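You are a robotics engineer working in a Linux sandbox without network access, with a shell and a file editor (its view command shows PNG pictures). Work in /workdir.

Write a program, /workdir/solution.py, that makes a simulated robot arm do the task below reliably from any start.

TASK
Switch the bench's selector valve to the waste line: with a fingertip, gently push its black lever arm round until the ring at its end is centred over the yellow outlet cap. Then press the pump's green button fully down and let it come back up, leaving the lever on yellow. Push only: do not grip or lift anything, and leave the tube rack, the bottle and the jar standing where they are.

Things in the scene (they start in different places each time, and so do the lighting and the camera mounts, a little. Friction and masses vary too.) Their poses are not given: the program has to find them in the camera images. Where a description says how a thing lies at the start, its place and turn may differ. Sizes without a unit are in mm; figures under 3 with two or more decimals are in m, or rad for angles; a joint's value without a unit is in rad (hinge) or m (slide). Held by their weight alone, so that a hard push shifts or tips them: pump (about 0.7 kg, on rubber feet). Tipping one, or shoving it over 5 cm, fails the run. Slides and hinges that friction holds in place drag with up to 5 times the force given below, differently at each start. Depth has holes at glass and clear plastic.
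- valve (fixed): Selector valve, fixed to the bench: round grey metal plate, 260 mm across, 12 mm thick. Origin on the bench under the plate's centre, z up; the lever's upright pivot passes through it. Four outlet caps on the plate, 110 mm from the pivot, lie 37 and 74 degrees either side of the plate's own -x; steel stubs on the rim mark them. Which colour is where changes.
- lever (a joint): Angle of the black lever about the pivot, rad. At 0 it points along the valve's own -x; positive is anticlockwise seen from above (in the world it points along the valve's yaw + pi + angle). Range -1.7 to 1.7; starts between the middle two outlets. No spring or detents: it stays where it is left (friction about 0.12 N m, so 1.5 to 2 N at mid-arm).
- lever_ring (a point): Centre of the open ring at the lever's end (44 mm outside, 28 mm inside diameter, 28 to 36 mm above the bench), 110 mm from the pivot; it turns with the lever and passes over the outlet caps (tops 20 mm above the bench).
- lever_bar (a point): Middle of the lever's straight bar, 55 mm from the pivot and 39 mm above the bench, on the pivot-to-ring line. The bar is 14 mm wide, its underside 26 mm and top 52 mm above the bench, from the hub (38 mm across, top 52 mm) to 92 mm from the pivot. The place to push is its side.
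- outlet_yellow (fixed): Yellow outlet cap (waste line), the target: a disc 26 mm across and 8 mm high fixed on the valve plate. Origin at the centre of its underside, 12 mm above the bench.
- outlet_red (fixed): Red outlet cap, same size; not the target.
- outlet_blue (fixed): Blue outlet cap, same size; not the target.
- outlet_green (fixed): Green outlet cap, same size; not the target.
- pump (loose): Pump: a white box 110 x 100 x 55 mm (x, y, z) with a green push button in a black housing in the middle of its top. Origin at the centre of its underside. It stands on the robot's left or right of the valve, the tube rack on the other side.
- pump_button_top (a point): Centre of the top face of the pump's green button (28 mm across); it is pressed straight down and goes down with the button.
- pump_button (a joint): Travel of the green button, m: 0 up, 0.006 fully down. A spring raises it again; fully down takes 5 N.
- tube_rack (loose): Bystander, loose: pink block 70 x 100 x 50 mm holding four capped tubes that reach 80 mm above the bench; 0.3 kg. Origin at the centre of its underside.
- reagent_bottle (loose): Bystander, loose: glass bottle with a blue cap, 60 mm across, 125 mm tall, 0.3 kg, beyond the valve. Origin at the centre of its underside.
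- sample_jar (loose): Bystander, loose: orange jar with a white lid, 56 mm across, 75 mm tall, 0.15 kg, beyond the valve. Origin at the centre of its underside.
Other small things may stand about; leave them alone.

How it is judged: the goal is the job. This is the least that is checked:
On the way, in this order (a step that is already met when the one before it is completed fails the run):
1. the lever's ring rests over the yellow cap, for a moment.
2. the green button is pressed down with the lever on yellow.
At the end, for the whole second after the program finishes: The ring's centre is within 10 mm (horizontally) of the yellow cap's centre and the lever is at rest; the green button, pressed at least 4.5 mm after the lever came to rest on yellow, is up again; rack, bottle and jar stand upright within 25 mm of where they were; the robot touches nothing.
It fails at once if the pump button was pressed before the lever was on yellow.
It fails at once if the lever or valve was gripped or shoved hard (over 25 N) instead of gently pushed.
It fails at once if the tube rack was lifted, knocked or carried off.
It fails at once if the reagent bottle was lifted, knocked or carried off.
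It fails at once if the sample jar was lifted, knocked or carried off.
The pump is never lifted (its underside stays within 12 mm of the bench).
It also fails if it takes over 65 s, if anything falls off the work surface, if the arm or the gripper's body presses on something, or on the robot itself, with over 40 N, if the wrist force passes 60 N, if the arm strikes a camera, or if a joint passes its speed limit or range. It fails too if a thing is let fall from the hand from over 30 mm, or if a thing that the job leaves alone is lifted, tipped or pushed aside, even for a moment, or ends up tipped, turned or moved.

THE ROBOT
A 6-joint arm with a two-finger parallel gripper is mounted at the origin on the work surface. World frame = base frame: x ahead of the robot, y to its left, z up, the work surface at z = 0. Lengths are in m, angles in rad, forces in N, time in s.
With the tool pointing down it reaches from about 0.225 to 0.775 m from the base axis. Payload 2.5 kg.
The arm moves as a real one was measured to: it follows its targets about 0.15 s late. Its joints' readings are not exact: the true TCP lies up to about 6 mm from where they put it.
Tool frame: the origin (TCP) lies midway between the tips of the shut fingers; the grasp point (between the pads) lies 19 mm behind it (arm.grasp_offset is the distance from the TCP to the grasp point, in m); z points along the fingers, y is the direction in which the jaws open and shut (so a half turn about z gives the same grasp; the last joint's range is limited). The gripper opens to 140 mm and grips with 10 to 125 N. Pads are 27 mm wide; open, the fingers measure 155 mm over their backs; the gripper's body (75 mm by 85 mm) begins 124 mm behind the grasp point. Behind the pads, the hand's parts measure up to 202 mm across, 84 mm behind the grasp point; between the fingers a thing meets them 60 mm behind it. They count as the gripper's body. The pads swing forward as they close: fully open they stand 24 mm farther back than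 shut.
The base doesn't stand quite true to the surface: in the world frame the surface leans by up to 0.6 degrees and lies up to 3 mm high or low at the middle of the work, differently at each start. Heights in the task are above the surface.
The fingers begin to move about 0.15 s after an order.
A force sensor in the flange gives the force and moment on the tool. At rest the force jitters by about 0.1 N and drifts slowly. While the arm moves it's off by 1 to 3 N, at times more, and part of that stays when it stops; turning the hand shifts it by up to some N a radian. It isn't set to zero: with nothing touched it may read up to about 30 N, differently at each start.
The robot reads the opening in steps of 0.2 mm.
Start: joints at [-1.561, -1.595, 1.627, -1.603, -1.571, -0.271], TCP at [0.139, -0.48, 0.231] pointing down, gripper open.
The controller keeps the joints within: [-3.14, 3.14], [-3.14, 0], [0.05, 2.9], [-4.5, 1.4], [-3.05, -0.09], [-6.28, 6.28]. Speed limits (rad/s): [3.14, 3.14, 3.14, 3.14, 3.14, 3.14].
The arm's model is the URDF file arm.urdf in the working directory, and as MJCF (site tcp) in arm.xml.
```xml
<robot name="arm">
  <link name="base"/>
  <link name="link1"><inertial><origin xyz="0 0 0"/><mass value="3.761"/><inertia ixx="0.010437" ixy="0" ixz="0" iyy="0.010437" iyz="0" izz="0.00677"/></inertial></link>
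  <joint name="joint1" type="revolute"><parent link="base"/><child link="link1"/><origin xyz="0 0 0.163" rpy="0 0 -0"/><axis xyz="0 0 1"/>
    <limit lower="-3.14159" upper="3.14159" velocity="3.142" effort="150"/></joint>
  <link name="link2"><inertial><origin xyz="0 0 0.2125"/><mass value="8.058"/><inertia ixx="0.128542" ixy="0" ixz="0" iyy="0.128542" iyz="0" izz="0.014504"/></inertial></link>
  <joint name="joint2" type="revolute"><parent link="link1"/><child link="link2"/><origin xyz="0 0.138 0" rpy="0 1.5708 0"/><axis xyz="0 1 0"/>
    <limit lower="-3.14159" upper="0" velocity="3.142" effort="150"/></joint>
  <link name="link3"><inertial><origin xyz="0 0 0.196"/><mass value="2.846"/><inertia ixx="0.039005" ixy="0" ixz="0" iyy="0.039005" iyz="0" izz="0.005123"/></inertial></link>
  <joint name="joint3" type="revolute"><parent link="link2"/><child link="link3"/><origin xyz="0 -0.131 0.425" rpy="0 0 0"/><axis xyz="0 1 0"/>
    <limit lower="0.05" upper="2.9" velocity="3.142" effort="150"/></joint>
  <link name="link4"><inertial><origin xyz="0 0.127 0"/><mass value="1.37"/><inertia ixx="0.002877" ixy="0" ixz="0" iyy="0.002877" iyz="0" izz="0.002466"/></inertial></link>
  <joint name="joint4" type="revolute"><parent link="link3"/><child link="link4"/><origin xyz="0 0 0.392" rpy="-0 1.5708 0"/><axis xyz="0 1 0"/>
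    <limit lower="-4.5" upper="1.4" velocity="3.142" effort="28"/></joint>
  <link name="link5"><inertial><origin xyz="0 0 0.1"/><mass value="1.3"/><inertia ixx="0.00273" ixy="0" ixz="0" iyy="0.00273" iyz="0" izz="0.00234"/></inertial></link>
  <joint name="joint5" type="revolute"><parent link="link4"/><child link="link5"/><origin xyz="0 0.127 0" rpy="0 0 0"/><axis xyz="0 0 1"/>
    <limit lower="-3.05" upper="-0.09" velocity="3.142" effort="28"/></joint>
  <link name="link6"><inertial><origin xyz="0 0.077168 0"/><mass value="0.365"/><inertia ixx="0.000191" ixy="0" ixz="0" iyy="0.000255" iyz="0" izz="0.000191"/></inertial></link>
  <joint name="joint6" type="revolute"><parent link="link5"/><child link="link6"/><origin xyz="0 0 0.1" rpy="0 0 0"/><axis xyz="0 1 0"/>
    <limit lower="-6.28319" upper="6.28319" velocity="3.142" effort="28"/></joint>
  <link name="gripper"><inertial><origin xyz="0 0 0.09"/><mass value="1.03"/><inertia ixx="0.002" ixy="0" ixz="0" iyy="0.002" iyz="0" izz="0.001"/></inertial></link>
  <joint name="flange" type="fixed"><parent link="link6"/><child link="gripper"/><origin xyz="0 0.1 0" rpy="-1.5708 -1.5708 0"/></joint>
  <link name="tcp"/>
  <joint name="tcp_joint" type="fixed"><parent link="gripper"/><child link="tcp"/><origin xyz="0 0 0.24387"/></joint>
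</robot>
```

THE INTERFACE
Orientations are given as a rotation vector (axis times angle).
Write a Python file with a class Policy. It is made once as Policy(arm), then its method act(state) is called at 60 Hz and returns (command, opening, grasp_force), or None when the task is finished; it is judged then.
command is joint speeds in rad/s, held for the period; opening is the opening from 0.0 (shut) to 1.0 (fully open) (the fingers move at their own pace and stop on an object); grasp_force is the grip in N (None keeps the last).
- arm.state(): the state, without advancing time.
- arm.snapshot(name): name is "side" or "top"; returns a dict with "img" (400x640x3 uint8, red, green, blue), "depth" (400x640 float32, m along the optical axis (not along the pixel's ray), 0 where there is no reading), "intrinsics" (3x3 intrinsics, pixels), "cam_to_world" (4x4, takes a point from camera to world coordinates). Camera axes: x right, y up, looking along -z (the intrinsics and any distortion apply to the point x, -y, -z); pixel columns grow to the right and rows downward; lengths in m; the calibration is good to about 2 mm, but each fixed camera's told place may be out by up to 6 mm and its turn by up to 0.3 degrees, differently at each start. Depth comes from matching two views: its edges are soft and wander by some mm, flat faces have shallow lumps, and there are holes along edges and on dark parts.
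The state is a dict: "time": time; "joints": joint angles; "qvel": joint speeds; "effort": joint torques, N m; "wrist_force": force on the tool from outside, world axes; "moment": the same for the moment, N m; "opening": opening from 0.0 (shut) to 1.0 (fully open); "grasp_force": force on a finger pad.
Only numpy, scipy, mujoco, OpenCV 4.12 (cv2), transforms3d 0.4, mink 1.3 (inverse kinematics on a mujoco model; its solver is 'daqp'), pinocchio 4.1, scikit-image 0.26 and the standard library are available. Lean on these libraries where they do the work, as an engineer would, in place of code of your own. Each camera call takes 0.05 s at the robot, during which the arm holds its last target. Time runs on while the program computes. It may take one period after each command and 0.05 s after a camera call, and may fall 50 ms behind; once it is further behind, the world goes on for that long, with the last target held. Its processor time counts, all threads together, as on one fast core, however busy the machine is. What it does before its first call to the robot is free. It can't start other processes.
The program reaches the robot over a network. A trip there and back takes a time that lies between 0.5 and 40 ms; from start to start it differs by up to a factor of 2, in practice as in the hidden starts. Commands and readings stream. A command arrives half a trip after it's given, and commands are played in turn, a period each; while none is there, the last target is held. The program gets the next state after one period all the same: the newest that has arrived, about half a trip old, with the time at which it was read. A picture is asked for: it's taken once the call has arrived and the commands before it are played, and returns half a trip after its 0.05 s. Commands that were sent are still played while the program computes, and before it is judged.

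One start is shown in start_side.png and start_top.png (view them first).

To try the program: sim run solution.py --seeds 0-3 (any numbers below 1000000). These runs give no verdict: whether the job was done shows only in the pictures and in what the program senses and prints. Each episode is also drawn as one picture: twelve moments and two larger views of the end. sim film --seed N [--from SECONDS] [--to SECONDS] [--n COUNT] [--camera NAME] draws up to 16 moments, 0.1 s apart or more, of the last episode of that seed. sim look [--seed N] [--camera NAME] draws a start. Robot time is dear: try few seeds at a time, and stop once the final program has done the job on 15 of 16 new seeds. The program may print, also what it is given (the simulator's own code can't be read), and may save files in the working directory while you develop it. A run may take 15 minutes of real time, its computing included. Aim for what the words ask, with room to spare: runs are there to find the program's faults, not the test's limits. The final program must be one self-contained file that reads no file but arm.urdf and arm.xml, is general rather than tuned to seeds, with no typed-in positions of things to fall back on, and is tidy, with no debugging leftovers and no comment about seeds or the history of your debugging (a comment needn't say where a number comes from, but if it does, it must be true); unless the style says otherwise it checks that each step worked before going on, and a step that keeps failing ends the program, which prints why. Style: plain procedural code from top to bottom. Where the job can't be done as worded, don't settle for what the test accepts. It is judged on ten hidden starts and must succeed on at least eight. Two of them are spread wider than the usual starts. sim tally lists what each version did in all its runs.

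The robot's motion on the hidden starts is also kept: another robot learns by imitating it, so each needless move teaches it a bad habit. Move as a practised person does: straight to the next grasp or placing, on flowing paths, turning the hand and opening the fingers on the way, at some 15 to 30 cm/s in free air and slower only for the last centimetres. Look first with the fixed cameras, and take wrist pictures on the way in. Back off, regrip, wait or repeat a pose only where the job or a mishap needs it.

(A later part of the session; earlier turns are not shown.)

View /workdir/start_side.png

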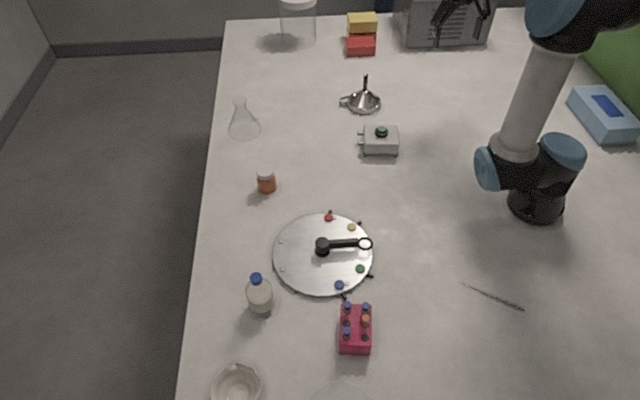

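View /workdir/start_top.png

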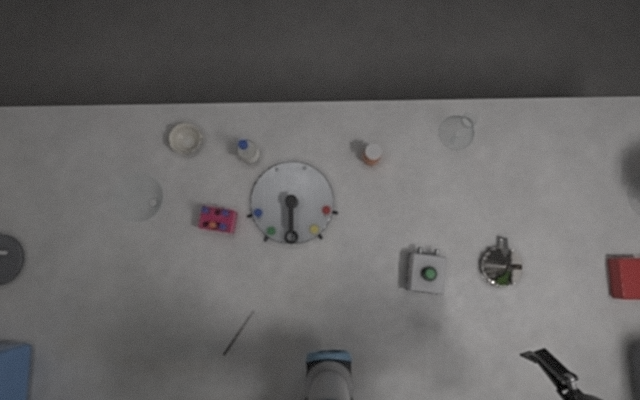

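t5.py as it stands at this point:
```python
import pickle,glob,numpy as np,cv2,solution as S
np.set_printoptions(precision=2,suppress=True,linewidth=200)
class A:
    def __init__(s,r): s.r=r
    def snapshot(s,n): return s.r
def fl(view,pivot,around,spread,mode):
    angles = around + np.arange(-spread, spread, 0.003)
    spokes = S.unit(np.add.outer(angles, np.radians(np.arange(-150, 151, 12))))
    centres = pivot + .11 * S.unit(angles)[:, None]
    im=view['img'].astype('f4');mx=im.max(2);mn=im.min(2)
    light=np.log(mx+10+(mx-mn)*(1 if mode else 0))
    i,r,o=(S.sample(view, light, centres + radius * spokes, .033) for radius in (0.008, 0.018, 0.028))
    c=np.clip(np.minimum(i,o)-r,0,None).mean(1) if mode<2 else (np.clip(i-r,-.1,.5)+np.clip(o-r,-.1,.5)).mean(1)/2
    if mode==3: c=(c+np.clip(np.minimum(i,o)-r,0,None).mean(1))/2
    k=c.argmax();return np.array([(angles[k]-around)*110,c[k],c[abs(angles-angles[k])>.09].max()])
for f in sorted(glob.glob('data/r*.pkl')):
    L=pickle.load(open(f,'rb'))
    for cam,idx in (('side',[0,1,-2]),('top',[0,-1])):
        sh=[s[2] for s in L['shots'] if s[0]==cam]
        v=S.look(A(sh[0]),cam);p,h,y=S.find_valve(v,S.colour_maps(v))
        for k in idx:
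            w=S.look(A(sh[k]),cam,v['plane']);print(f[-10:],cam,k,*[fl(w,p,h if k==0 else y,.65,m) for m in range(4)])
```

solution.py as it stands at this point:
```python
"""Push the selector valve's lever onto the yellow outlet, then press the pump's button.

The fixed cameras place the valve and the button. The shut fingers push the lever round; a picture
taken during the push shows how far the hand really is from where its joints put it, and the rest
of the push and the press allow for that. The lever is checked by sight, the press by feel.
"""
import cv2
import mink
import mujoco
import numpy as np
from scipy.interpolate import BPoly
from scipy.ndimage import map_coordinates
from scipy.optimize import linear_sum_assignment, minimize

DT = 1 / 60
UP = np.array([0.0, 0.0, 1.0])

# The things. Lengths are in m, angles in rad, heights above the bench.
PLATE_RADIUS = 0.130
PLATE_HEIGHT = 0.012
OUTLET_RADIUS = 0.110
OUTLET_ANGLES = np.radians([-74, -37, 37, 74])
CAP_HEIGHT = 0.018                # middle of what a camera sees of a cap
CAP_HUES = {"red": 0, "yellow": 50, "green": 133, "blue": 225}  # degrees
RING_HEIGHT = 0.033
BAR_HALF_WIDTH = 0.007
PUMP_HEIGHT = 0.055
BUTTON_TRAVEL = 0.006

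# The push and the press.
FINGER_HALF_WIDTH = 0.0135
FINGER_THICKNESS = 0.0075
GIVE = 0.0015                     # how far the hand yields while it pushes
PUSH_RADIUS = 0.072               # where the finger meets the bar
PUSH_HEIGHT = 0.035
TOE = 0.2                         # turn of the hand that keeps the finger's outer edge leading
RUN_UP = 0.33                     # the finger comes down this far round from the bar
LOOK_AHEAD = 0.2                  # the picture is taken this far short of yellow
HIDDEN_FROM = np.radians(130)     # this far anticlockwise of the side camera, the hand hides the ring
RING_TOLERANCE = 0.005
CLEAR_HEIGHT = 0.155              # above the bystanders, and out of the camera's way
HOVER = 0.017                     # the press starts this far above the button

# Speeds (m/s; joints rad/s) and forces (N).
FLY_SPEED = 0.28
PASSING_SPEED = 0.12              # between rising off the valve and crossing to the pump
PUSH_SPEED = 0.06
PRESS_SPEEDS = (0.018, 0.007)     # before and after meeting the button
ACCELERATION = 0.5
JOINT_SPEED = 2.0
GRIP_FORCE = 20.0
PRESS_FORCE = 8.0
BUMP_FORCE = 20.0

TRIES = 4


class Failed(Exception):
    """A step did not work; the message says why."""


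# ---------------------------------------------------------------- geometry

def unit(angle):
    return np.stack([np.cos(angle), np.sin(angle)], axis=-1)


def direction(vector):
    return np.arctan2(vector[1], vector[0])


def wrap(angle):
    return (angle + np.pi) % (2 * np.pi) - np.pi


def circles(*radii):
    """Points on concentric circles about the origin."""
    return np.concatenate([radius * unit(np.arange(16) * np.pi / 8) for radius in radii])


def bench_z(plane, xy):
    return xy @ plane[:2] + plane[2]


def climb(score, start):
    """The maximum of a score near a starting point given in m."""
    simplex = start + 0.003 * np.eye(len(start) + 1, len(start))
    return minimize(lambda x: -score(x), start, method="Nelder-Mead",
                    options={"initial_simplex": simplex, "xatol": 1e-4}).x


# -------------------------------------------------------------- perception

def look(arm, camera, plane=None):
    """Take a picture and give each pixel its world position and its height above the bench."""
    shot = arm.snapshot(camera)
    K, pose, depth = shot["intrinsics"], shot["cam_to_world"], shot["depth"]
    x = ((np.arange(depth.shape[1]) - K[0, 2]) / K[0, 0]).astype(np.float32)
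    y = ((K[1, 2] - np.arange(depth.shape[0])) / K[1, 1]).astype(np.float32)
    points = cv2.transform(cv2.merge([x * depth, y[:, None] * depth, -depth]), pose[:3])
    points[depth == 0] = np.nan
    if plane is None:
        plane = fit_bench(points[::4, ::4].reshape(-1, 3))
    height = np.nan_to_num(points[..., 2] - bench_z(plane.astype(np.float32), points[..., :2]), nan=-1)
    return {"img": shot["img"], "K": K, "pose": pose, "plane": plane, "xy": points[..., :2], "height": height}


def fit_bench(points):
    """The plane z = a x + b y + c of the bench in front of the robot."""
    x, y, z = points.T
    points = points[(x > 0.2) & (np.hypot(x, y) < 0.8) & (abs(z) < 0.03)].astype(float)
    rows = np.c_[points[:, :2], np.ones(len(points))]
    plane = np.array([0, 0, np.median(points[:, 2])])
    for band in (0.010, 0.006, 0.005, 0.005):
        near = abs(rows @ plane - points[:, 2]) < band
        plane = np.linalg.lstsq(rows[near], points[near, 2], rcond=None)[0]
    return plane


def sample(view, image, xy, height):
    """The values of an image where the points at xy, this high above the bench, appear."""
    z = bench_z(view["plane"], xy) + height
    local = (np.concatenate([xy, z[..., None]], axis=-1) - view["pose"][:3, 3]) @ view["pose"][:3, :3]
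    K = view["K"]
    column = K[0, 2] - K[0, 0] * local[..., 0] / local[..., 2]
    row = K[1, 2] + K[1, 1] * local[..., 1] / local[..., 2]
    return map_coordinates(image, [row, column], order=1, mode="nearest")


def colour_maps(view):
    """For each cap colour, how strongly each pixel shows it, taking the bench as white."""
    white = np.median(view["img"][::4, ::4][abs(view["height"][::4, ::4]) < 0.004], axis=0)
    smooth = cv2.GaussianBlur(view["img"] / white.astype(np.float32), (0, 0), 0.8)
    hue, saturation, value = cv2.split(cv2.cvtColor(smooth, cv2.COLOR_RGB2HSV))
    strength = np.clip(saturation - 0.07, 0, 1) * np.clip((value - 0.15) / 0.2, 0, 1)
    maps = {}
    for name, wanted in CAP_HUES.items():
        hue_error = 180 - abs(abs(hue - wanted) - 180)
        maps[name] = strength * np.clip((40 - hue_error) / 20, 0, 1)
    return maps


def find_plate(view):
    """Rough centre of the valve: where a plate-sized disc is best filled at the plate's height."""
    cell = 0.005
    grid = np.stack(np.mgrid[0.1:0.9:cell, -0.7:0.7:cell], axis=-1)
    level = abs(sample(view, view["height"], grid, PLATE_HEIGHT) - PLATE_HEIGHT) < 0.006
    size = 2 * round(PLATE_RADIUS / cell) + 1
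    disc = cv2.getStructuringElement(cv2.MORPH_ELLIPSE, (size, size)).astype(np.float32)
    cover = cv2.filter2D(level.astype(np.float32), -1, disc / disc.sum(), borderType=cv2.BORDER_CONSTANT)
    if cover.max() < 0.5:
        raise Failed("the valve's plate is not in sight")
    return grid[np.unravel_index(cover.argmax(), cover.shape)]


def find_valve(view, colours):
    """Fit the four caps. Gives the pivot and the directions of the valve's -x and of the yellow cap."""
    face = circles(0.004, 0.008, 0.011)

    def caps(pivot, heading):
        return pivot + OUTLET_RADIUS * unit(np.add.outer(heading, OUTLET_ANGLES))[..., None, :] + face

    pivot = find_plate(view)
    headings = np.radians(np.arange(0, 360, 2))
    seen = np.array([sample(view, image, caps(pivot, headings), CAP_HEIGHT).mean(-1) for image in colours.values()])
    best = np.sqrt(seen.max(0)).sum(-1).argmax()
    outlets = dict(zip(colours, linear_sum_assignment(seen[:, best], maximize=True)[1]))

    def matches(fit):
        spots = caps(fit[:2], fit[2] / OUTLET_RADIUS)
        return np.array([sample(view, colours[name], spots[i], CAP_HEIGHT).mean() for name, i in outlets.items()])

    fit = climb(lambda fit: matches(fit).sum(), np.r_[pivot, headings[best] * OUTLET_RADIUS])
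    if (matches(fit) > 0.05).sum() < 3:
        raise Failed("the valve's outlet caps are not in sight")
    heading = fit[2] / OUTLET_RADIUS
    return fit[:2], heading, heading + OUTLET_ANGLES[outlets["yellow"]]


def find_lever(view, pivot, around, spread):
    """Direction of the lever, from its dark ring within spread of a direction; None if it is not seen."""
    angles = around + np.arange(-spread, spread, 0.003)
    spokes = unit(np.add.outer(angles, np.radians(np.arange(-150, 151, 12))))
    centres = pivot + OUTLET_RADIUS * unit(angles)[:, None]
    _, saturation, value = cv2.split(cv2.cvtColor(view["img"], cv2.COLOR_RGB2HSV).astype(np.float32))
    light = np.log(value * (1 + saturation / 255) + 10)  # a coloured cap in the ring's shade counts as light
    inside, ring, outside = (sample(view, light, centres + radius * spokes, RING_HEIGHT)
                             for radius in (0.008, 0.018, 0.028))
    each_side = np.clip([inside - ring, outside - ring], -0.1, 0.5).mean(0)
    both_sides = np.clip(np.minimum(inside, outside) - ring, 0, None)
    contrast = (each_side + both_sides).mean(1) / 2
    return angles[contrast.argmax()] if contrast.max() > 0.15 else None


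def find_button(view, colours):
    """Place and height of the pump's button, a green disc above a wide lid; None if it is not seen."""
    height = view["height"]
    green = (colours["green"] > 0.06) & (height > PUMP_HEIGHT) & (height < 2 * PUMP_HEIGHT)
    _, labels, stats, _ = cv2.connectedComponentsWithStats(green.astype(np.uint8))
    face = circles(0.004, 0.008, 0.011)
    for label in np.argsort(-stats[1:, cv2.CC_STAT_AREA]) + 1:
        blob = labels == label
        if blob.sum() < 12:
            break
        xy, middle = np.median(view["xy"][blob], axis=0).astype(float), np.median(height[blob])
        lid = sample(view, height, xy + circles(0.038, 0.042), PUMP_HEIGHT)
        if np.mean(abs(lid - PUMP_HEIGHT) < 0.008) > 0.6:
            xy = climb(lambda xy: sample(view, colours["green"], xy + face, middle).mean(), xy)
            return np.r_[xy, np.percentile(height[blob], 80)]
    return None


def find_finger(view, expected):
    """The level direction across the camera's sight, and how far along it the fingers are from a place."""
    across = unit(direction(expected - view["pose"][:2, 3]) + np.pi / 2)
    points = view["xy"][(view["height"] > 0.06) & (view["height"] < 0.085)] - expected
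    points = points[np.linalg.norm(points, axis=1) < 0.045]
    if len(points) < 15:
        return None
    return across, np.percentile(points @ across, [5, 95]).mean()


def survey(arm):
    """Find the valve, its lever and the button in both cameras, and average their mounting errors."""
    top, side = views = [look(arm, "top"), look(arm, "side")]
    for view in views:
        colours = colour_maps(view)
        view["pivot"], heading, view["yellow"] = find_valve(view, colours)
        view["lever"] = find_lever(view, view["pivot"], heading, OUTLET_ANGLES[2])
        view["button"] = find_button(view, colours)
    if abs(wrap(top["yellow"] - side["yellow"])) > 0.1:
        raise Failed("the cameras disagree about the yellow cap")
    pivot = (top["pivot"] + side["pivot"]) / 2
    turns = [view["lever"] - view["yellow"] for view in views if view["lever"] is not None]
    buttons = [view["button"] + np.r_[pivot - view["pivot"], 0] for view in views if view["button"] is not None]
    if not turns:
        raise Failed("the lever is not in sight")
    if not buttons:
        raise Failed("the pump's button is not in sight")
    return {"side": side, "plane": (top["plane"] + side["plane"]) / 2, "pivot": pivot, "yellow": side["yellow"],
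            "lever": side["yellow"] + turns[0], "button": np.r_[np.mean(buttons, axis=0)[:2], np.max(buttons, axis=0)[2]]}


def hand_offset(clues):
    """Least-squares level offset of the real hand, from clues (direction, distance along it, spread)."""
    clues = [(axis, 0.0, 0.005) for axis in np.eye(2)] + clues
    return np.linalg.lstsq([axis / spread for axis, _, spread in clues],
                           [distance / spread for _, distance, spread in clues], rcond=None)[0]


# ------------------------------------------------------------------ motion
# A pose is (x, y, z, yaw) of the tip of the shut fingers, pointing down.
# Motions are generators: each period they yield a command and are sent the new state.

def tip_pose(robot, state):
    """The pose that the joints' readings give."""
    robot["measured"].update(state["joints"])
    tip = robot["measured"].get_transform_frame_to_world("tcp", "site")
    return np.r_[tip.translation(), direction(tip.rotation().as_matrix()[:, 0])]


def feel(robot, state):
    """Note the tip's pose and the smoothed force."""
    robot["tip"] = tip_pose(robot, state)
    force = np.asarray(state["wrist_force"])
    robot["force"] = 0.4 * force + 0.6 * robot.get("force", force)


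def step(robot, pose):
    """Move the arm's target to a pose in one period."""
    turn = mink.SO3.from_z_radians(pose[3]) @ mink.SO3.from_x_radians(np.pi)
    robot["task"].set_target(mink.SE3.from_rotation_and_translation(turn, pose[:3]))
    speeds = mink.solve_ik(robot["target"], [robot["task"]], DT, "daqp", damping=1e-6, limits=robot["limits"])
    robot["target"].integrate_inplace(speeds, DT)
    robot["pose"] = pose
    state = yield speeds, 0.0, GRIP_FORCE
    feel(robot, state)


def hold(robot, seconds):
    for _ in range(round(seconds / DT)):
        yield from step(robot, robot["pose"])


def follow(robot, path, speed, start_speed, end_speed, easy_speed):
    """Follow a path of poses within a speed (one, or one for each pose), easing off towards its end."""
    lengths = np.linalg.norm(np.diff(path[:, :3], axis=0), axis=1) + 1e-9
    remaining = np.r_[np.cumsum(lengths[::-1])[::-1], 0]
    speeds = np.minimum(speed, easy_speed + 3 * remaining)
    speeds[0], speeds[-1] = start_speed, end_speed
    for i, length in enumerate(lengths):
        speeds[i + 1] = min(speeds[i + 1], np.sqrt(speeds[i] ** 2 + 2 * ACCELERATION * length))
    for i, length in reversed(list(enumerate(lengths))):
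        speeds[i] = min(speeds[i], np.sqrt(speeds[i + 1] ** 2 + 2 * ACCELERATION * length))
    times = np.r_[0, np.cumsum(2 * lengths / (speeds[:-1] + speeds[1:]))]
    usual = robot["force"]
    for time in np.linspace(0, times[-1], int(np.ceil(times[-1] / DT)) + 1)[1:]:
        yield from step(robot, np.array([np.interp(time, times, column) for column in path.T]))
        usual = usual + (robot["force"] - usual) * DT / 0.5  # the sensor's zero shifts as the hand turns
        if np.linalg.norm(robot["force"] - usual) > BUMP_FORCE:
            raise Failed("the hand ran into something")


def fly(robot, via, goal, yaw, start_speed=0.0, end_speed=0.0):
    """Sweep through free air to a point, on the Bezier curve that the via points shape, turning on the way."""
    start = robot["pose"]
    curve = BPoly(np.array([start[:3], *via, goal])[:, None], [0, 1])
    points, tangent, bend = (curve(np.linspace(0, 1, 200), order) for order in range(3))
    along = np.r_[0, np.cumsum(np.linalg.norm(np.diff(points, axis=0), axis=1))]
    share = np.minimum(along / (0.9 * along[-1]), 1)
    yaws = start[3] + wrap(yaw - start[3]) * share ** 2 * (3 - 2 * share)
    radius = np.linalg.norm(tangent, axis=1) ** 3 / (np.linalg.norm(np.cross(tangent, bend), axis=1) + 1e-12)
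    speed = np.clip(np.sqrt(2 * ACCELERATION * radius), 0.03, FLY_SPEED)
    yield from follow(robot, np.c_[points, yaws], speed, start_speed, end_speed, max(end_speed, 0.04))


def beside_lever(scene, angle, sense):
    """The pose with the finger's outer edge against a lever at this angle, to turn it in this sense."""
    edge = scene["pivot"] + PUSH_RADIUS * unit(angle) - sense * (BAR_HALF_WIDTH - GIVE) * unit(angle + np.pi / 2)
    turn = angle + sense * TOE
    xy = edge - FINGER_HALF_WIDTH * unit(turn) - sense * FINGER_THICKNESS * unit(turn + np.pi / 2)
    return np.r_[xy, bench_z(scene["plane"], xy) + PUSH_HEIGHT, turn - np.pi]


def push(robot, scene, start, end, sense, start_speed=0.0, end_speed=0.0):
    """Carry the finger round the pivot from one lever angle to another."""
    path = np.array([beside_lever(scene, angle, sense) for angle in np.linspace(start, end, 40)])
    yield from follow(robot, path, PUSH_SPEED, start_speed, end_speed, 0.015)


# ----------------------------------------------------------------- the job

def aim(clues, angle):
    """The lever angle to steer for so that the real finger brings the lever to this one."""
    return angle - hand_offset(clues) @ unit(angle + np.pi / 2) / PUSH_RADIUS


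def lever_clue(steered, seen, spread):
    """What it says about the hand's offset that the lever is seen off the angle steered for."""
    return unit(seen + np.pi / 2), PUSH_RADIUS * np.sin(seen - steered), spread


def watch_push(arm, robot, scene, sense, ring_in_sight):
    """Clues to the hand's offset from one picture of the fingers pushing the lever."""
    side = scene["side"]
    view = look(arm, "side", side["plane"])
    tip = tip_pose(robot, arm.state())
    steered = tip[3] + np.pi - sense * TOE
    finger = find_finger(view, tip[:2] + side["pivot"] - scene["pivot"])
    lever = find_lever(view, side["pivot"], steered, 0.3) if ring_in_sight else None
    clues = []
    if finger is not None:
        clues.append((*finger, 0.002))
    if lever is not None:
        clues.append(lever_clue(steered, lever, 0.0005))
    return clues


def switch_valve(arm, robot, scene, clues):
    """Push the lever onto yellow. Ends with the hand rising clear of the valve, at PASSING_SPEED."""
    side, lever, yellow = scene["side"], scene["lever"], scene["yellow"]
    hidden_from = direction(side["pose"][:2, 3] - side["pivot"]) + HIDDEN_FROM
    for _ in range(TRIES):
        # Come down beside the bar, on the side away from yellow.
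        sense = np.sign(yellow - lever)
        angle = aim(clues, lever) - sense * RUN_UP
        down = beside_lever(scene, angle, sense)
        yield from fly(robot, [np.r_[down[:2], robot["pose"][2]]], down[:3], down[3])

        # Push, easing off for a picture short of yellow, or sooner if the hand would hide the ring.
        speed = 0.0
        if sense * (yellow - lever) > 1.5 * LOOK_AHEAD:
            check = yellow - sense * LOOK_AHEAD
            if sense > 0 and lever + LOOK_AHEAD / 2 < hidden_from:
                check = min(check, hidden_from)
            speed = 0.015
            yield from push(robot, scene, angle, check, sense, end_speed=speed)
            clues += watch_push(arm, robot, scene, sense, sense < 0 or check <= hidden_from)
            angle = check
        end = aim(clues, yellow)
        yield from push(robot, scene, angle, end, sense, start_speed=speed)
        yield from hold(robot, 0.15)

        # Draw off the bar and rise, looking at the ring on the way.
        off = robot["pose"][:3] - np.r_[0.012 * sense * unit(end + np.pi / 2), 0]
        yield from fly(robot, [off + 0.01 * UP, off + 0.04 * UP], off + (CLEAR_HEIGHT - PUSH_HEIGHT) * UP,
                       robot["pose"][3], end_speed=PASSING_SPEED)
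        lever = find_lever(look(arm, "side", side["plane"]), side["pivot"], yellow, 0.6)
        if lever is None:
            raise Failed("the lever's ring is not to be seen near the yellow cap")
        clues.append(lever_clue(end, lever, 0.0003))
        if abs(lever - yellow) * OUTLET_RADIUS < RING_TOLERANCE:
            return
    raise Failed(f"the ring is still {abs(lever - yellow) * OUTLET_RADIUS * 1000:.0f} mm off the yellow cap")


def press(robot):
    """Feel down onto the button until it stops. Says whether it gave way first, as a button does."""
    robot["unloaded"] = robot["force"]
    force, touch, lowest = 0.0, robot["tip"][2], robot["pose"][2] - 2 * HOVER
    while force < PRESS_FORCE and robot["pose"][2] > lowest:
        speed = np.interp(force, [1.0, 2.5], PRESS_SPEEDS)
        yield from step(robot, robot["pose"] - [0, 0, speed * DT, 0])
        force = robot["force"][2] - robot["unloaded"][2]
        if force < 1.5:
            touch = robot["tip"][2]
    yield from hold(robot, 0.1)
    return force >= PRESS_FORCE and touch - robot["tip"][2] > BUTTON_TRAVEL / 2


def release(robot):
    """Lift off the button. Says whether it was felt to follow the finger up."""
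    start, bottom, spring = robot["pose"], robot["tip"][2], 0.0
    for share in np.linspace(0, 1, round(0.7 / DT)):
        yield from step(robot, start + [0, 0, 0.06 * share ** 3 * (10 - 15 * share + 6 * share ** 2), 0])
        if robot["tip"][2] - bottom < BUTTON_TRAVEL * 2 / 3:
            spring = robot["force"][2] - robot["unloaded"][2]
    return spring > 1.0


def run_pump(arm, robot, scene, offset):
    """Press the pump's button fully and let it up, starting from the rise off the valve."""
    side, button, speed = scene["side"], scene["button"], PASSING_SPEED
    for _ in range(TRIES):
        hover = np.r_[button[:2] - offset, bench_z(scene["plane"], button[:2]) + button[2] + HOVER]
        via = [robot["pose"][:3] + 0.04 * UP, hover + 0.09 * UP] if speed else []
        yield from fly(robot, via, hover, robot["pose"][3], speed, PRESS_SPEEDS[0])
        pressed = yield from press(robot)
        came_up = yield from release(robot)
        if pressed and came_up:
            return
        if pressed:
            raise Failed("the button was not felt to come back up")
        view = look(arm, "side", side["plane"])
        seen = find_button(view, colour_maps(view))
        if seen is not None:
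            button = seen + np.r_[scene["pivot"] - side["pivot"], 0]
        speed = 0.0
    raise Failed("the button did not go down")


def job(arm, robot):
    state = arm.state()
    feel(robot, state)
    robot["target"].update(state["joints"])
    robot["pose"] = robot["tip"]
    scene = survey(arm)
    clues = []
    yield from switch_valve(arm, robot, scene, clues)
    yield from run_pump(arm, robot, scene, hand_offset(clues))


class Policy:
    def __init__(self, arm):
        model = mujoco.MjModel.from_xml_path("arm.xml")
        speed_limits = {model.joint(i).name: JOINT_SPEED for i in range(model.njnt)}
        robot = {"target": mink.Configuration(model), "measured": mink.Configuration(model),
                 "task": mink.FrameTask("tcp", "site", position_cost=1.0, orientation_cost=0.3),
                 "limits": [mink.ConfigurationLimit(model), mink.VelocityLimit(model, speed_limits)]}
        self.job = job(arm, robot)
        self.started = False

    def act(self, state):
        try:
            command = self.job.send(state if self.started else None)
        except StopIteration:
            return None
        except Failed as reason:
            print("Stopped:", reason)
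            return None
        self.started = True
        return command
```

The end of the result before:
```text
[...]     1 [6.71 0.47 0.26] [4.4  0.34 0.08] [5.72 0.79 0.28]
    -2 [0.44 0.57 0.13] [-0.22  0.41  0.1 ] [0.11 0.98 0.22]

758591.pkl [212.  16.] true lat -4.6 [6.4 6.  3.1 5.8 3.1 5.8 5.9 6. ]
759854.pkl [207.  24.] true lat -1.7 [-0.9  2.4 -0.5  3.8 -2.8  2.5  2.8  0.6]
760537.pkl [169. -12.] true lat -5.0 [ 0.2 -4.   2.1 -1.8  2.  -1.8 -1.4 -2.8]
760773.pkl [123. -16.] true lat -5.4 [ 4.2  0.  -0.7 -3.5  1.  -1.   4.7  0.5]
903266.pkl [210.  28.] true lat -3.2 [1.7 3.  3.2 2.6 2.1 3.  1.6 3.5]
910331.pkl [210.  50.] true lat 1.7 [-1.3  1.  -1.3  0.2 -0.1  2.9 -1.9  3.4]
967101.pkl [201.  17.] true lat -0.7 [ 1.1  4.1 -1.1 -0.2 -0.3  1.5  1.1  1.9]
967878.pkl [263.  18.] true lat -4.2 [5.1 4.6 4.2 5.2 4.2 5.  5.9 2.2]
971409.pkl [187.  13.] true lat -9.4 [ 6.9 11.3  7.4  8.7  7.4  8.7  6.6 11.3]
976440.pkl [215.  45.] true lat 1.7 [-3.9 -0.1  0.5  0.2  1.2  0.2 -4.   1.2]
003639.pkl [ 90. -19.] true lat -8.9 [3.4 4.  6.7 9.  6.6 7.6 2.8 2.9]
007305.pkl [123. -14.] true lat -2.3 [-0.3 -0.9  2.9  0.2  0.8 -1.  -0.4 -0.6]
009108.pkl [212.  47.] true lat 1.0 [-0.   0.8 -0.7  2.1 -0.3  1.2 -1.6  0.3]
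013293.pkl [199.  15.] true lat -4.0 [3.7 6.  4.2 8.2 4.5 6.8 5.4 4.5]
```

```bash
cd /workdir; cp solution.py old.py; python - <<'E'
s=open('solution.py').read()
def rep(a,b):
    global s
    assert s.count(a)==1,a
    s=s.replace(a,b)
i=s.index('def find_valve');j=s.index('def find_button')
s=s[:i]+'''def find_valve(view, colours):
    """Fit the plate's rim and the four caps, by relief as well as colour since glare washes colour out.

    Gives the pivot, the direction of the valve's -x, and the strength of each colour (rows) at each outlet.
    """
    height, face = view["height"], circles(0.004, 0.008, 0.011)
    relief = np.clip(height - PLATE_HEIGHT, 0, 0.008) / 0.008
    cap_like = (np.max(list(colours.values()), axis=0) + 0.1 * relief) * (height < 0.026)
    plate_like = np.clip(height / PLATE_HEIGHT, 0, 1)
    rim = circles(PLATE_RADIUS - 0.004), circles(PLATE_RADIUS + 0.004)

    def caps(image, pivot, heading):
        spots = pivot + OUTLET_RADIUS * unit(np.add.outer(heading, OUTLET_ANGLES))[..., None, :] + face
        return sample(view, image, spots, CAP_HEIGHT).mean(-1)

    def match(fit):
        inside, outside = (sample(view, plate_like, fit[:2] + points, PLATE_HEIGHT / 2).mean() for points in rim)
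        return caps(cap_like, fit[:2], fit[2] / OUTLET_RADIUS).sum() + 0.3 * (inside - outside)

    pivot = find_plate(view)
    headings = np.radians(np.arange(0, 360, 2))
    heading = headings[np.sqrt(caps(cap_like, pivot, headings)).sum(-1).argmax()]
    fit = climb(match, np.r_[pivot, heading * OUTLET_RADIUS])
    pivot, heading = fit[:2], fit[2] / OUTLET_RADIUS
    return pivot, heading, np.array([caps(image, pivot, heading) for image in colours.values()])


def find_lever(view, pivot, around, spread):
    """Direction of the lever, from its dark, raised ring within spread of a direction; None if it is not seen."""
    angles = around + np.arange(-spread, spread, 0.003)
    spokes = unit(np.add.outer(angles, np.radians(np.arange(-150, 151, 12))))
    centres = pivot + OUTLET_RADIUS * unit(angles)[:, None]
    _, saturation, value = cv2.split(cv2.cvtColor(view["img"], cv2.COLOR_RGB2HSV).astype(np.float32))
    dark = -np.log(value * (1 + saturation / 255) + 10)  # a coloured cap in the ring's shade is not dark
    raised = np.clip(np.where(view["height"] > NO_READING, view["height"], 0.025), PLATE_HEIGHT, 0.036) / 0.03
    contrast = np.zeros(len(angles))
    for image in (dark, raised):
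        inside, ring, outside = (sample(view, image, centres + radius * spokes, RING_HEIGHT)
                                 for radius in (0.008, 0.018, 0.028))
        each_side = np.clip([ring - inside, ring - outside], -0.1, 0.5).mean(0)
        both_sides = np.clip(ring - np.maximum(inside, outside), 0, None)
        contrast += (each_side + both_sides).mean(1) / 2
    return angles[contrast.argmax()] if contrast.max() > 0.25 else None


'''+s[j:]
rep("nan=-1)","nan=NO_READING)")
rep("DT = 1 / 60\n","DT = 1 / 60\nNO_READING = -9.0                 # the height given to a pixel without depth\n")
rep('''    height = np.nan_to_num(points[..., 2] - bench_z(plane.astype(np.float32), points[..., :2]), nan=NO_READING)
''','''    height = points[..., 2] - bench_z(plane.astype(np.float32), points[..., :2])
    height[depth == 0] = NO_READING
''')
rep("saturation - 0.07","saturation - 0.05")
i=s.index('    top, side = views');j=s.index('    if not turns')
s=s[:i]+'''    top, side = views = [look(arm, "top"), look(arm, "side")]
    for view in views:
        colours = colour_maps(view)
        view["pivot"], view["heading"], view["caps"] = find_valve(view, colours)
        view["lever"] = find_lever(view, view["pivot"], view["heading"], OUTLET_ANGLES[2])
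        view["button"] = find_button(view, colours)
    if abs(wrap(top["heading"] - side["heading"])) > 0.1:
        raise Failed("the cameras disagree about where the outlets are")
    caps, yellow = top["caps"] + side["caps"], list(CAP_HUES).index("yellow")
    outlet = linear_sum_assignment(caps, maximize=True)[1][yellow]
    if caps[yellow, outlet] < 0.04:
        raise Failed("the yellow cap is not in sight")
    pivot = (top["pivot"] + side["pivot"]) / 2
    turns = [view["lever"] - view["heading"] for view in views if view["lever"] is not None]
    buttons = [view["button"] + np.r_[pivot - view["pivot"], 0] for view in views if view["button"] is not None]
'''+s[j:]
i=s.index('    return {"side": side');j=s.index('def hand_offset')
s=s[:i]+'''    button = np.r_[np.mean(buttons, axis=0)[:2], np.max(buttons, axis=0)[2]]  # soft depth edges read it low
    return {"side": side, "plane": (top["plane"] + side["plane"]) / 2, "pivot": pivot, "button": button,
            "lever": side["heading"] + turns[0], "yellow": side["heading"] + OUTLET_ANGLES[outlet]}


'''+s[j:]
rep('(view["height"] > 0.06) & (view["height"] < 0.085)','(view["height"] > 0.057) & (view["height"] < 0.073)')
rep("axis=1) < 0.045]","axis=1) < 0.035]")
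rep("if len(points) < 15","if len(points) < 12")
open('solution.py','w').write(s)
E
cat > t7.py <<'E'
import pickle,glob,time,numpy as np,solution as S,old as O
np.set_printoptions(precision=1,suppress=True,linewidth=220,sign=' ')
class B:
    def __init__(s,d,wash=None): s.d=d;s.w=wash
    def snapshot(s,n):
        r=dict(s.d[n])
        if n==s.w: r['img']=(r['img']*.12+170).astype('u1')
        return r
D=[{c:d[c][0] for c in ('top','side')} for d in (pickle.load(open(f,'rb')) for f in sorted(glob.glob('data/d*.pkl')))]
for f in sorted(glob.glob('data/r*.pkl'))[7:]:
    L=pickle.load(open(f,'rb'));D.append({n:s for n,_,s in L['shots'][:2]})
def vec(s): return np.r_[s['side']['pivot']*1e3,(s['side']['pivot']+.11*S.unit(s['yellow']))@S.unit(round(s['yellow'],9)*0+T)*1e3,(s['lever']-s['yellow'])*110,s['button']*1e3]
for d in D:
    o=O.survey(B(d));T=o['yellow']+np.pi/2;out=[]
    for w in (None,'side','top'):
        t=time.process_time()
        try: out.append(vec(S.survey(B(d,w)))-vec(o))
        except S.Failed as e: out.append(str(e))
    print(*out,round(time.process_time()-t,2))
E
python t7.py
```

```text
[ 0.  -0.2  0.1  0.3  0.1  0.2 -0.2] [ 0.1 -0.2  0.1  0.3  0.7 -3.5 -0.2] [ 0.  -0.2  0.1  0.  -1.2  4.5 -1.2] 0.31
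[ 0.3 -1.9 -0.1 -0.3  0.1 -0.5 -0.3] [-0.1 -2.6  0.4 -0.3  0.8 -3.2 -0.3] [ 0.3 -1.9 -0.1  0.  -0.8  2.3 -3.9] 0.3
[-0.5 -1.9  0.   0.3 -0.   0.1 -0. ] [-1.1 -2.5 -0.5  0.3 -0.7 -2.6 -0.2] [-0.5 -1.9  0.   1.3  0.   3.1 -0. ] 0.33
[ 1.2 -0.6  1.2 -0.3  0.  -0.  -0.2] [ 2.1 -1.2  2.1 -0.3 -0.1 -1.6 -0.5] [ 1.2 -0.6  1.2  0.   0.4  1.7 -0.2] 0.3
[ 0.1 -1.1  0.2  0.3 -0.  -0.  -0.1] [ 0.1 -1.9  0.6  0.3  1.4 -0.6 -0.1] [ 0.1 -1.1  0.2  1.3 -1.7  0.4 -0.5] 0.33
[ 0.  -1.2  0.8 -1.3 -0.1 -0.6 -0.1] [-0.2 -3.1  1.2 -1.3 -1.3 -3.8 -0.1] [ 0.  -1.2  0.8 -1.7  0.6  2.7 -4.3] 0.29
[ 0.2 -1.9  0.2 -0.  -0.1 -0.3 -0.1] [-0.4 -2.9 -0.3  0.  -0.1 -2.5 -0.1] [ 0.2 -1.9  0.2  0.3 -0.2  2.  -0.9] 0.32
[-0.2 -1.9 -0.5 -0.3 -0.1 -0.8 -0.2] [ 0.5 -2.2 -2.  -0.3 -0.9 -2.7 -0.2] [-0.2 -1.9 -0.5 -0.7  1.2  1.4 -3.1] 0.33
[-0.4 -1.1 -0.1  0.3 -0.1  0.  -0. ] [-1.  -1.7 -0.8  0.3 -1.4 -3.1 -0.3] [-0.4 -1.1 -0.1  1.3  1.   3.6 -0. ] 0.35
[-0.8 -1.8 -1.1 -0.7  0.  -0.  -0.1] [-0.8 -2.2 -1.2 -0.7 -0.5 -2.1 -0.1] [-0.8 -1.8 -1.1  0.   0.5  2.1 -0.8] 0.34
[-0.1 -2.   0.4  1.3 -0.2 -0.8 -0. ] [-0.3 -3.   0.6  1.3 -0.6 -6.2 -0. ] [-0.1 -2.   0.4  2.3  0.1  4.1 -0.6] 0.32
[ 0.5 -0.2  0.3 -0.7 -0.  -0.  -0. ] [ 0.7 -0.4  1.4 -0.7  0.2 -1.6 -2.1] [ 0.5 -0.2  0.3 -1.  -0.6  1.7 -0. ] 0.34
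[-0.3 -1.2  0.4  0.   0.  -0.2 -0. ] [-0.7 -2.  -0.5  0.  -1.2 -3.7 -0.8] [-0.3 -1.2  0.4  0.3  0.4  3.5 -0. ] 0.35
[-0.3 -1.  -0.   0.7 -0.   0.  -0.1] [-0.2 -1.5  0.8  0.7 -0.9 -1.7 -0.1] [-0.3 -1.  -0.   1.   1.   1.9 -0.9] 0.3
[ 0.6 -1.  -0.7  1.   0.3 -1.1 -0.2] [ 0.7 -1.4 -0.3  1.  -0.7 -4.5 -0.2] [ 0.6 -1.  -0.7  2.   1.   2.5 -2.7] 0.29
[-0.3 -1.   0.4  0.7 -0.  -0.1 -0.3] [ 0.9 -1.2 -0.6  0.7  0.6 -2.6 -0.3] [-0.3 -1.   0.4  1.3 -0.1  2.7 -0.3] 0.33
[ 0.2 -2.2 -0.3 -2.   0.   0.  -0.1] [ 0.  -3.4 -0.8 -2.   1.5 -3.9 -0.1] [ 0.2 -2.2 -0.3 -2.3 -1.6  4.5 -0.9] 0.32
[-0.4 -0.1 -0.1 -0.7  0.  -0.1 -0.2] [-0.9 -0.8  0.4 -0.7 -0.8 -4.3 -1.2] [-0.4 -0.1 -0.1 -0.7  0.4  3.9 -0.2] 0.31
```

```bash
cd /workdir; sed -i 's|fit\[:2\] + points, PLATE_HEIGHT / 2)|fit[:2] + points, 0.75 * PLATE_HEIGHT)|' solution.py; python t7.py | cut -c1-42 | head -18; sed -n '1,56p;/^def survey/,$p' solution.py; awk 'length>120' solution.py
```

```text
[ 0.5  0.9 -0.3  0.   0.1  0.2 -0.2] [ 0.7
[ 0.2 -1.1  0.4  0.   0.1 -0.5 -0.3] [ 0.1
[-0.5 -0.8  0.3  0.3 -0.   0.1 -0. ] [-0.9
[ 1.1 -0.7  1.3 -0.3  0.  -0.  -0.2] [ 1.8
[ 0.3 -0.1  0.3  0.3 -0.  -0.  -0.1] [ 0.7
[ 0.2 -0.6  0.8 -1.3 -0.1 -0.6 -0.1] [ 0. 
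[-0.1 -0.8 -0.   0.  -0.1 -0.3 -0.1] [-0.2
[ 0.4 -0.4 -0.6 -0.7 -0.1 -0.8 -0.2] [ 0.7
[-0.5 -0.3 -0.3  0.3 -0.1  0.  -0. ] [-0.7
[-0.5 -0.2 -0.6 -0.7  0.  -0.  -0.1] [-0.6
[-0.2 -0.6 -0.2  1.  -0.2 -0.8 -0. ] [-0.2
[ 0.1  0.5  0.6 -0.7 -0.  -0.  -0. ] [ 0.8
[-0.6 -0.5 -0.2 -0.3  0.  -0.2 -0. ] [-0.8
[ 0.1  0.   0.9  0.7 -0.   0.  -0.1] [ 0.1
[-0.6 -1.2  0.   1.   0.3 -1.1 -0.2] [-1.2
[-0.5  0.7  0.9  0.7 -0.  -0.1 -0.3] [ 1.4
[ 0.2 -1.6 -0.3 -1.7  0.   0.  -0.1] [ 0.2
[-0.2  0.4 -0.2 -0.7  0.  -0.1 -0.2] [-0.4
"""Push the selector valve's lever onto the yellow outlet, then press the pump's button.

The fixed cameras place the valve and the button. The shut fingers push the lever round; a picture
taken during the push shows how far the hand really is from where its joints put it, and the rest
of the push and the press allow for that. The lever is checked by sight, the press by feel.
"""
import cv2
import mink
import mujoco
import numpy as np
from scipy.interpolate import BPoly
from scipy.ndimage import map_coordinates
from scipy.optimize import linear_sum_assignment, minimize

DT = 1 / 60
NO_READING = -9.0                 # the height given to a pixel without depth
UP = np.array([0.0, 0.0, 1.0])

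# The things. Lengths are in m, angles in rad, heights above the bench.
PLATE_RADIUS = 0.130
PLATE_HEIGHT = 0.012
OUTLET_RADIUS = 0.110
OUTLET_ANGLES = np.radians([-74, -37, 37, 74])
CAP_HEIGHT = 0.018                # middle of what a camera sees of a cap
CAP_HUES = {"red": 0, "yellow": 50, "green": 133, "blue": 225}  # degrees
RING_HEIGHT = 0.033
BAR_HALF_WIDTH = 0.007
PUMP_HEIGHT = 0.055
BUTTON_TRAVEL = 0.006

# The push and the press.
FINGER_HALF_WIDTH = 0.0135
FINGER_THICKNESS = 0.0075
GIVE = 0.0015                     # how far the hand yields while it pushes
PUSH_RADIUS = 0.072               # where the finger meets the bar
PUSH_HEIGHT = 0.035
TOE = 0.2                         # turn of the hand that keeps the finger's outer edge leading
RUN_UP = 0.33                     # the finger comes down this far round from the bar
LOOK_AHEAD = 0.2                  # the picture is taken this far short of yellow
HIDDEN_FROM = np.radians(130)     # this far anticlockwise of the side camera, the hand hides the ring
RING_TOLERANCE = 0.005
CLEAR_HEIGHT = 0.155              # above the bystanders, and out of the camera's way
HOVER = 0.017                     # the press starts this far above the button

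# Speeds (m/s; joints rad/s) and forces (N).
FLY_SPEED = 0.28
PASSING_SPEED = 0.12              # between rising off the valve and crossing to the pump
PUSH_SPEED = 0.06
PRESS_SPEEDS = (0.018, 0.007)     # before and after meeting the button
ACCELERATION = 0.5
JOINT_SPEED = 2.0
GRIP_FORCE = 20.0
PRESS_FORCE = 8.0
BUMP_FORCE = 20.0

TRIES = 4
def survey(arm):
    """Find the valve, its lever and the button in both cameras, and average their mounting errors."""
    top, side = views = [look(arm, "top"), look(arm, "side")]
    for view in views:
        colours = colour_maps(view)
        view["pivot"], view["heading"], view["caps"] = find_valve(view, colours)
        view["lever"] = find_lever(view, view["pivot"], view["heading"], OUTLET_ANGLES[2])
        view["button"] = find_button(view, colours)
    if abs(wrap(top["heading"] - side["heading"])) > 0.1:
        raise Failed("the cameras disagree about where the outlets are")
    caps, yellow = top["caps"] + side["caps"], list(CAP_HUES).index("yellow")
    outlet = linear_sum_assignment(caps, maximize=True)[1][yellow]
    if caps[yellow, outlet] < 0.04:
        raise Failed("the yellow cap is not in sight")
    pivot = (top["pivot"] + side["pivot"]) / 2
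    turns = [view["lever"] - view["heading"] for view in views if view["lever"] is not None]
    buttons = [view["button"] + np.r_[pivot - view["pivot"], 0] for view in views if view["button"] is not None]
    if not turns:
        raise Failed("the lever is not in sight")
    if not buttons:
        raise Failed("the pump's button is not in sight")
    button = np.r_[np.mean(buttons, axis=0)[:2], np.max(buttons, axis=0)[2]]  # soft depth edges read it low
    return {"side": side, "plane": (top["plane"] + side["plane"]) / 2, "pivot": pivot, "button": button,
            "lever": side["heading"] + turns[0], "yellow": side["heading"] + OUTLET_ANGLES[outlet]}


def hand_offset(clues):
    """Least-squares level offset of the real hand, from clues (direction, distance along it, spread)."""
    clues = [(axis, 0.0, 0.005) for axis in np.eye(2)] + clues
    return np.linalg.lstsq([axis / spread for axis, _, spread in clues],
                           [distance / spread for _, distance, spread in clues], rcond=None)[0]


# ------------------------------------------------------------------ motion
# A pose is (x, y, z, yaw) of the tip of the shut fingers, pointing down.
# Motions are generators: each period they yield a command and are sent the new state.

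def tip_pose(robot, state):
    """The pose that the joints' readings give."""
    robot["measured"].update(state["joints"])
    tip = robot["measured"].get_transform_frame_to_world("tcp", "site")
    return np.r_[tip.translation(), direction(tip.rotation().as_matrix()[:, 0])]


def feel(robot, state):
    """Note the tip's pose and the smoothed force."""
    robot["tip"] = tip_pose(robot, state)
    force = np.asarray(state["wrist_force"])
    robot["force"] = 0.4 * force + 0.6 * robot.get("force", force)


def step(robot, pose):
    """Move the arm's target to a pose in one period."""
    turn = mink.SO3.from_z_radians(pose[3]) @ mink.SO3.from_x_radians(np.pi)
    robot["task"].set_target(mink.SE3.from_rotation_and_translation(turn, pose[:3]))
    speeds = mink.solve_ik(robot["target"], [robot["task"]], DT, "daqp", damping=1e-6, limits=robot["limits"])
    robot["target"].integrate_inplace(speeds, DT)
    robot["pose"] = pose
    state = yield speeds, 0.0, GRIP_FORCE
    feel(robot, state)


def hold(robot, seconds):
    for _ in range(round(seconds / DT)):
        yield from step(robot, robot["pose"])


def follow(robot, path, speed, start_speed, end_speed, easy_speed):
    """Follow a path of poses within a speed (one, or one for each pose), easing off towards its end."""
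    lengths = np.linalg.norm(np.diff(path[:, :3], axis=0), axis=1) + 1e-9
    remaining = np.r_[np.cumsum(lengths[::-1])[::-1], 0]
    speeds = np.minimum(speed, easy_speed + 3 * remaining)
    speeds[0], speeds[-1] = start_speed, end_speed
    for i, length in enumerate(lengths):
        speeds[i + 1] = min(speeds[i + 1], np.sqrt(speeds[i] ** 2 + 2 * ACCELERATION * length))
    for i, length in reversed(list(enumerate(lengths))):
        speeds[i] = min(speeds[i], np.sqrt(speeds[i + 1] ** 2 + 2 * ACCELERATION * length))
    times = np.r_[0, np.cumsum(2 * lengths / (speeds[:-1] + speeds[1:]))]
    usual = robot["force"]
    for time in np.linspace(0, times[-1], int(np.ceil(times[-1] / DT)) + 1)[1:]:
        yield from step(robot, np.array([np.interp(time, times, column) for column in path.T]))
        usual = usual + (robot["force"] - usual) * DT / 0.5  # the sensor's zero shifts as the hand turns
        if np.linalg.norm(robot["force"] - usual) > BUMP_FORCE:
            raise Failed("the hand ran into something")


def fly(robot, via, goal, yaw, start_speed=0.0, end_speed=0.0):
    """Sweep through free air to a point, on the Bezier curve that the via points shape, turning on the way."""
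    start = robot["pose"]
    curve = BPoly(np.array([start[:3], *via, goal])[:, None], [0, 1])
    points, tangent, bend = (curve(np.linspace(0, 1, 200), order) for order in range(3))
    along = np.r_[0, np.cumsum(np.linalg.norm(np.diff(points, axis=0), axis=1))]
    share = np.minimum(along / (0.9 * along[-1]), 1)
    yaws = start[3] + wrap(yaw - start[3]) * share ** 2 * (3 - 2 * share)
    radius = np.linalg.norm(tangent, axis=1) ** 3 / (np.linalg.norm(np.cross(tangent, bend), axis=1) + 1e-12)
    speed = np.clip(np.sqrt(2 * ACCELERATION * radius), 0.03, FLY_SPEED)
    yield from follow(robot, np.c_[points, yaws], speed, start_speed, end_speed, max(end_speed, 0.04))


def beside_lever(scene, angle, sense):
    """The pose with the finger's outer edge against a lever at this angle, to turn it in this sense."""
    edge = scene["pivot"] + PUSH_RADIUS * unit(angle) - sense * (BAR_HALF_WIDTH - GIVE) * unit(angle + np.pi / 2)
    turn = angle + sense * TOE
    xy = edge - FINGER_HALF_WIDTH * unit(turn) - sense * FINGER_THICKNESS * unit(turn + np.pi / 2)
    return np.r_[xy, bench_z(scene["plane"], xy) + PUSH_HEIGHT, turn - np.pi]


def push(robot, scene, start, end, sense, start_speed=0.0, end_speed=0.0):
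    """Carry the finger round the pivot from one lever angle to another."""
    path = np.array([beside_lever(scene, angle, sense) for angle in np.linspace(start, end, 40)])
    yield from follow(robot, path, PUSH_SPEED, start_speed, end_speed, 0.015)


# ----------------------------------------------------------------- the job

def aim(clues, angle):
    """The lever angle to steer for so that the real finger brings the lever to this one."""
    return angle - hand_offset(clues) @ unit(angle + np.pi / 2) / PUSH_RADIUS


def lever_clue(steered, seen, spread):
    """What it says about the hand's offset that the lever is seen off the angle steered for."""
    return unit(seen + np.pi / 2), PUSH_RADIUS * np.sin(seen - steered), spread


def watch_push(arm, robot, scene, sense, ring_in_sight):
    """Clues to the hand's offset from one picture of the fingers pushing the lever."""
    side = scene["side"]
    view = look(arm, "side", side["plane"])
    tip = tip_pose(robot, arm.state())
    steered = tip[3] + np.pi - sense * TOE
    finger = find_finger(view, tip[:2] + side["pivot"] - scene["pivot"])
    lever = find_lever(view, side["pivot"], steered, 0.3) if ring_in_sight else None
    clues = []
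    if finger is not None:
        clues.append((*finger, 0.002))
    if lever is not None:
        clues.append(lever_clue(steered, lever, 0.0005))
    return clues


def switch_valve(arm, robot, scene, clues):
    """Push the lever onto yellow. Ends with the hand rising clear of the valve, at PASSING_SPEED."""
    side, lever, yellow = scene["side"], scene["lever"], scene["yellow"]
    hidden_from = direction(side["pose"][:2, 3] - side["pivot"]) + HIDDEN_FROM
    for _ in range(TRIES):
        # Come down beside the bar, on the side away from yellow.
        sense = np.sign(yellow - lever)
        angle = aim(clues, lever) - sense * RUN_UP
        down = beside_lever(scene, angle, sense)
        yield from fly(robot, [np.r_[down[:2], robot["pose"][2]]], down[:3], down[3])

        # Push, easing off for a picture short of yellow, or sooner if the hand would hide the ring.
        speed = 0.0
        if sense * (yellow - lever) > 1.5 * LOOK_AHEAD:
            check = yellow - sense * LOOK_AHEAD
            if sense > 0 and lever + LOOK_AHEAD / 2 < hidden_from:
                check = min(check, hidden_from)
            speed = 0.015
            yield from push(robot, scene, angle, check, sense, end_speed=speed)
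            clues += watch_push(arm, robot, scene, sense, sense < 0 or check <= hidden_from)
            angle = check
        end = aim(clues, yellow)
        yield from push(robot, scene, angle, end, sense, start_speed=speed)
        yield from hold(robot, 0.15)

        # Draw off the bar and rise, looking at the ring on the way.
        off = robot["pose"][:3] - np.r_[0.012 * sense * unit(end + np.pi / 2), 0]
        yield from fly(robot, [off + 0.01 * UP, off + 0.04 * UP], off + (CLEAR_HEIGHT - PUSH_HEIGHT) * UP,
                       robot["pose"][3], end_speed=PASSING_SPEED)
        lever = find_lever(look(arm, "side", side["plane"]), side["pivot"], yellow, 0.6)
        if lever is None:
            raise Failed("the lever's ring is not to be seen near the yellow cap")
        clues.append(lever_clue(end, lever, 0.0003))
        if abs(lever - yellow) * OUTLET_RADIUS < RING_TOLERANCE:
            return
    raise Failed(f"the ring is still {abs(lever - yellow) * OUTLET_RADIUS * 1000:.0f} mm off the yellow cap")


def press(robot):
    """Feel down onto the button until it stops. Says whether it gave way first, as a button does."""
    robot["unloaded"] = robot["force"]
    force, touch, lowest = 0.0, robot["tip"][2], robot["pose"][2] - 2 * HOVER
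    while force < PRESS_FORCE and robot["pose"][2] > lowest:
        speed = np.interp(force, [1.0, 2.5], PRESS_SPEEDS)
        yield from step(robot, robot["pose"] - [0, 0, speed * DT, 0])
        force = robot["force"][2] - robot["unloaded"][2]
        if force < 1.5:
            touch = robot["tip"][2]
    yield from hold(robot, 0.1)
    return force >= PRESS_FORCE and touch - robot["tip"][2] > BUTTON_TRAVEL / 2


def release(robot):
    """Lift off the button. Says whether it was felt to follow the finger up."""
    start, bottom, spring = robot["pose"], robot["tip"][2], 0.0
    for share in np.linspace(0, 1, round(0.7 / DT)):
        yield from step(robot, start + [0, 0, 0.06 * share ** 3 * (10 - 15 * share + 6 * share ** 2), 0])
        if robot["tip"][2] - bottom < BUTTON_TRAVEL * 2 / 3:
            spring = robot["force"][2] - robot["unloaded"][2]
    return spring > 1.0


def run_pump(arm, robot, scene, offset):
    """Press the pump's button fully and let it up, starting from the rise off the valve."""
    side, button, speed = scene["side"], scene["button"], PASSING_SPEED
    for _ in range(TRIES):
        hover = np.r_[button[:2] - offset, bench_z(scene["plane"], button[:2]) + button[2] + HOVER]
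        via = [robot["pose"][:3] + 0.04 * UP, hover + 0.09 * UP] if speed else []
        yield from fly(robot, via, hover, robot["pose"][3], speed, PRESS_SPEEDS[0])
        pressed = yield from press(robot)
        came_up = yield from release(robot)
        if pressed and came_up:
            return
        if pressed:
            raise Failed("the button was not felt to come back up")
        view = look(arm, "side", side["plane"])
        seen = find_button(view, colour_maps(view))
        if seen is not None:
            button = seen + np.r_[scene["pivot"] - side["pivot"], 0]
        speed = 0.0
    raise Failed("the button did not go down")


def job(arm, robot):
    state = arm.state()
    feel(robot, state)
    robot["target"].update(state["joints"])
    robot["pose"] = robot["tip"]
    scene = survey(arm)
    clues = []
    yield from switch_valve(arm, robot, scene, clues)
    yield from run_pump(arm, robot, scene, hand_offset(clues))


class Policy:
    def __init__(self, arm):
        model = mujoco.MjModel.from_xml_path("arm.xml")
        speed_limits = {model.joint(i).name: JOINT_SPEED for i in range(model.njnt)}
        robot = {"target": mink.Configuration(model), "measured": mink.Configuration(model),
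                 "task": mink.FrameTask("tcp", "site", position_cost=1.0, orientation_cost=0.3),
                 "limits": [mink.ConfigurationLimit(model), mink.VelocityLimit(model, speed_limits)]}
        self.job = job(arm, robot)
        self.started = False

    def act(self, state):
        try:
            command = self.job.send(state if self.started else None)
        except StopIteration:
            return None
        except Failed as reason:
            print("Stopped:", reason)
            return None
        self.started = True
        return command
```

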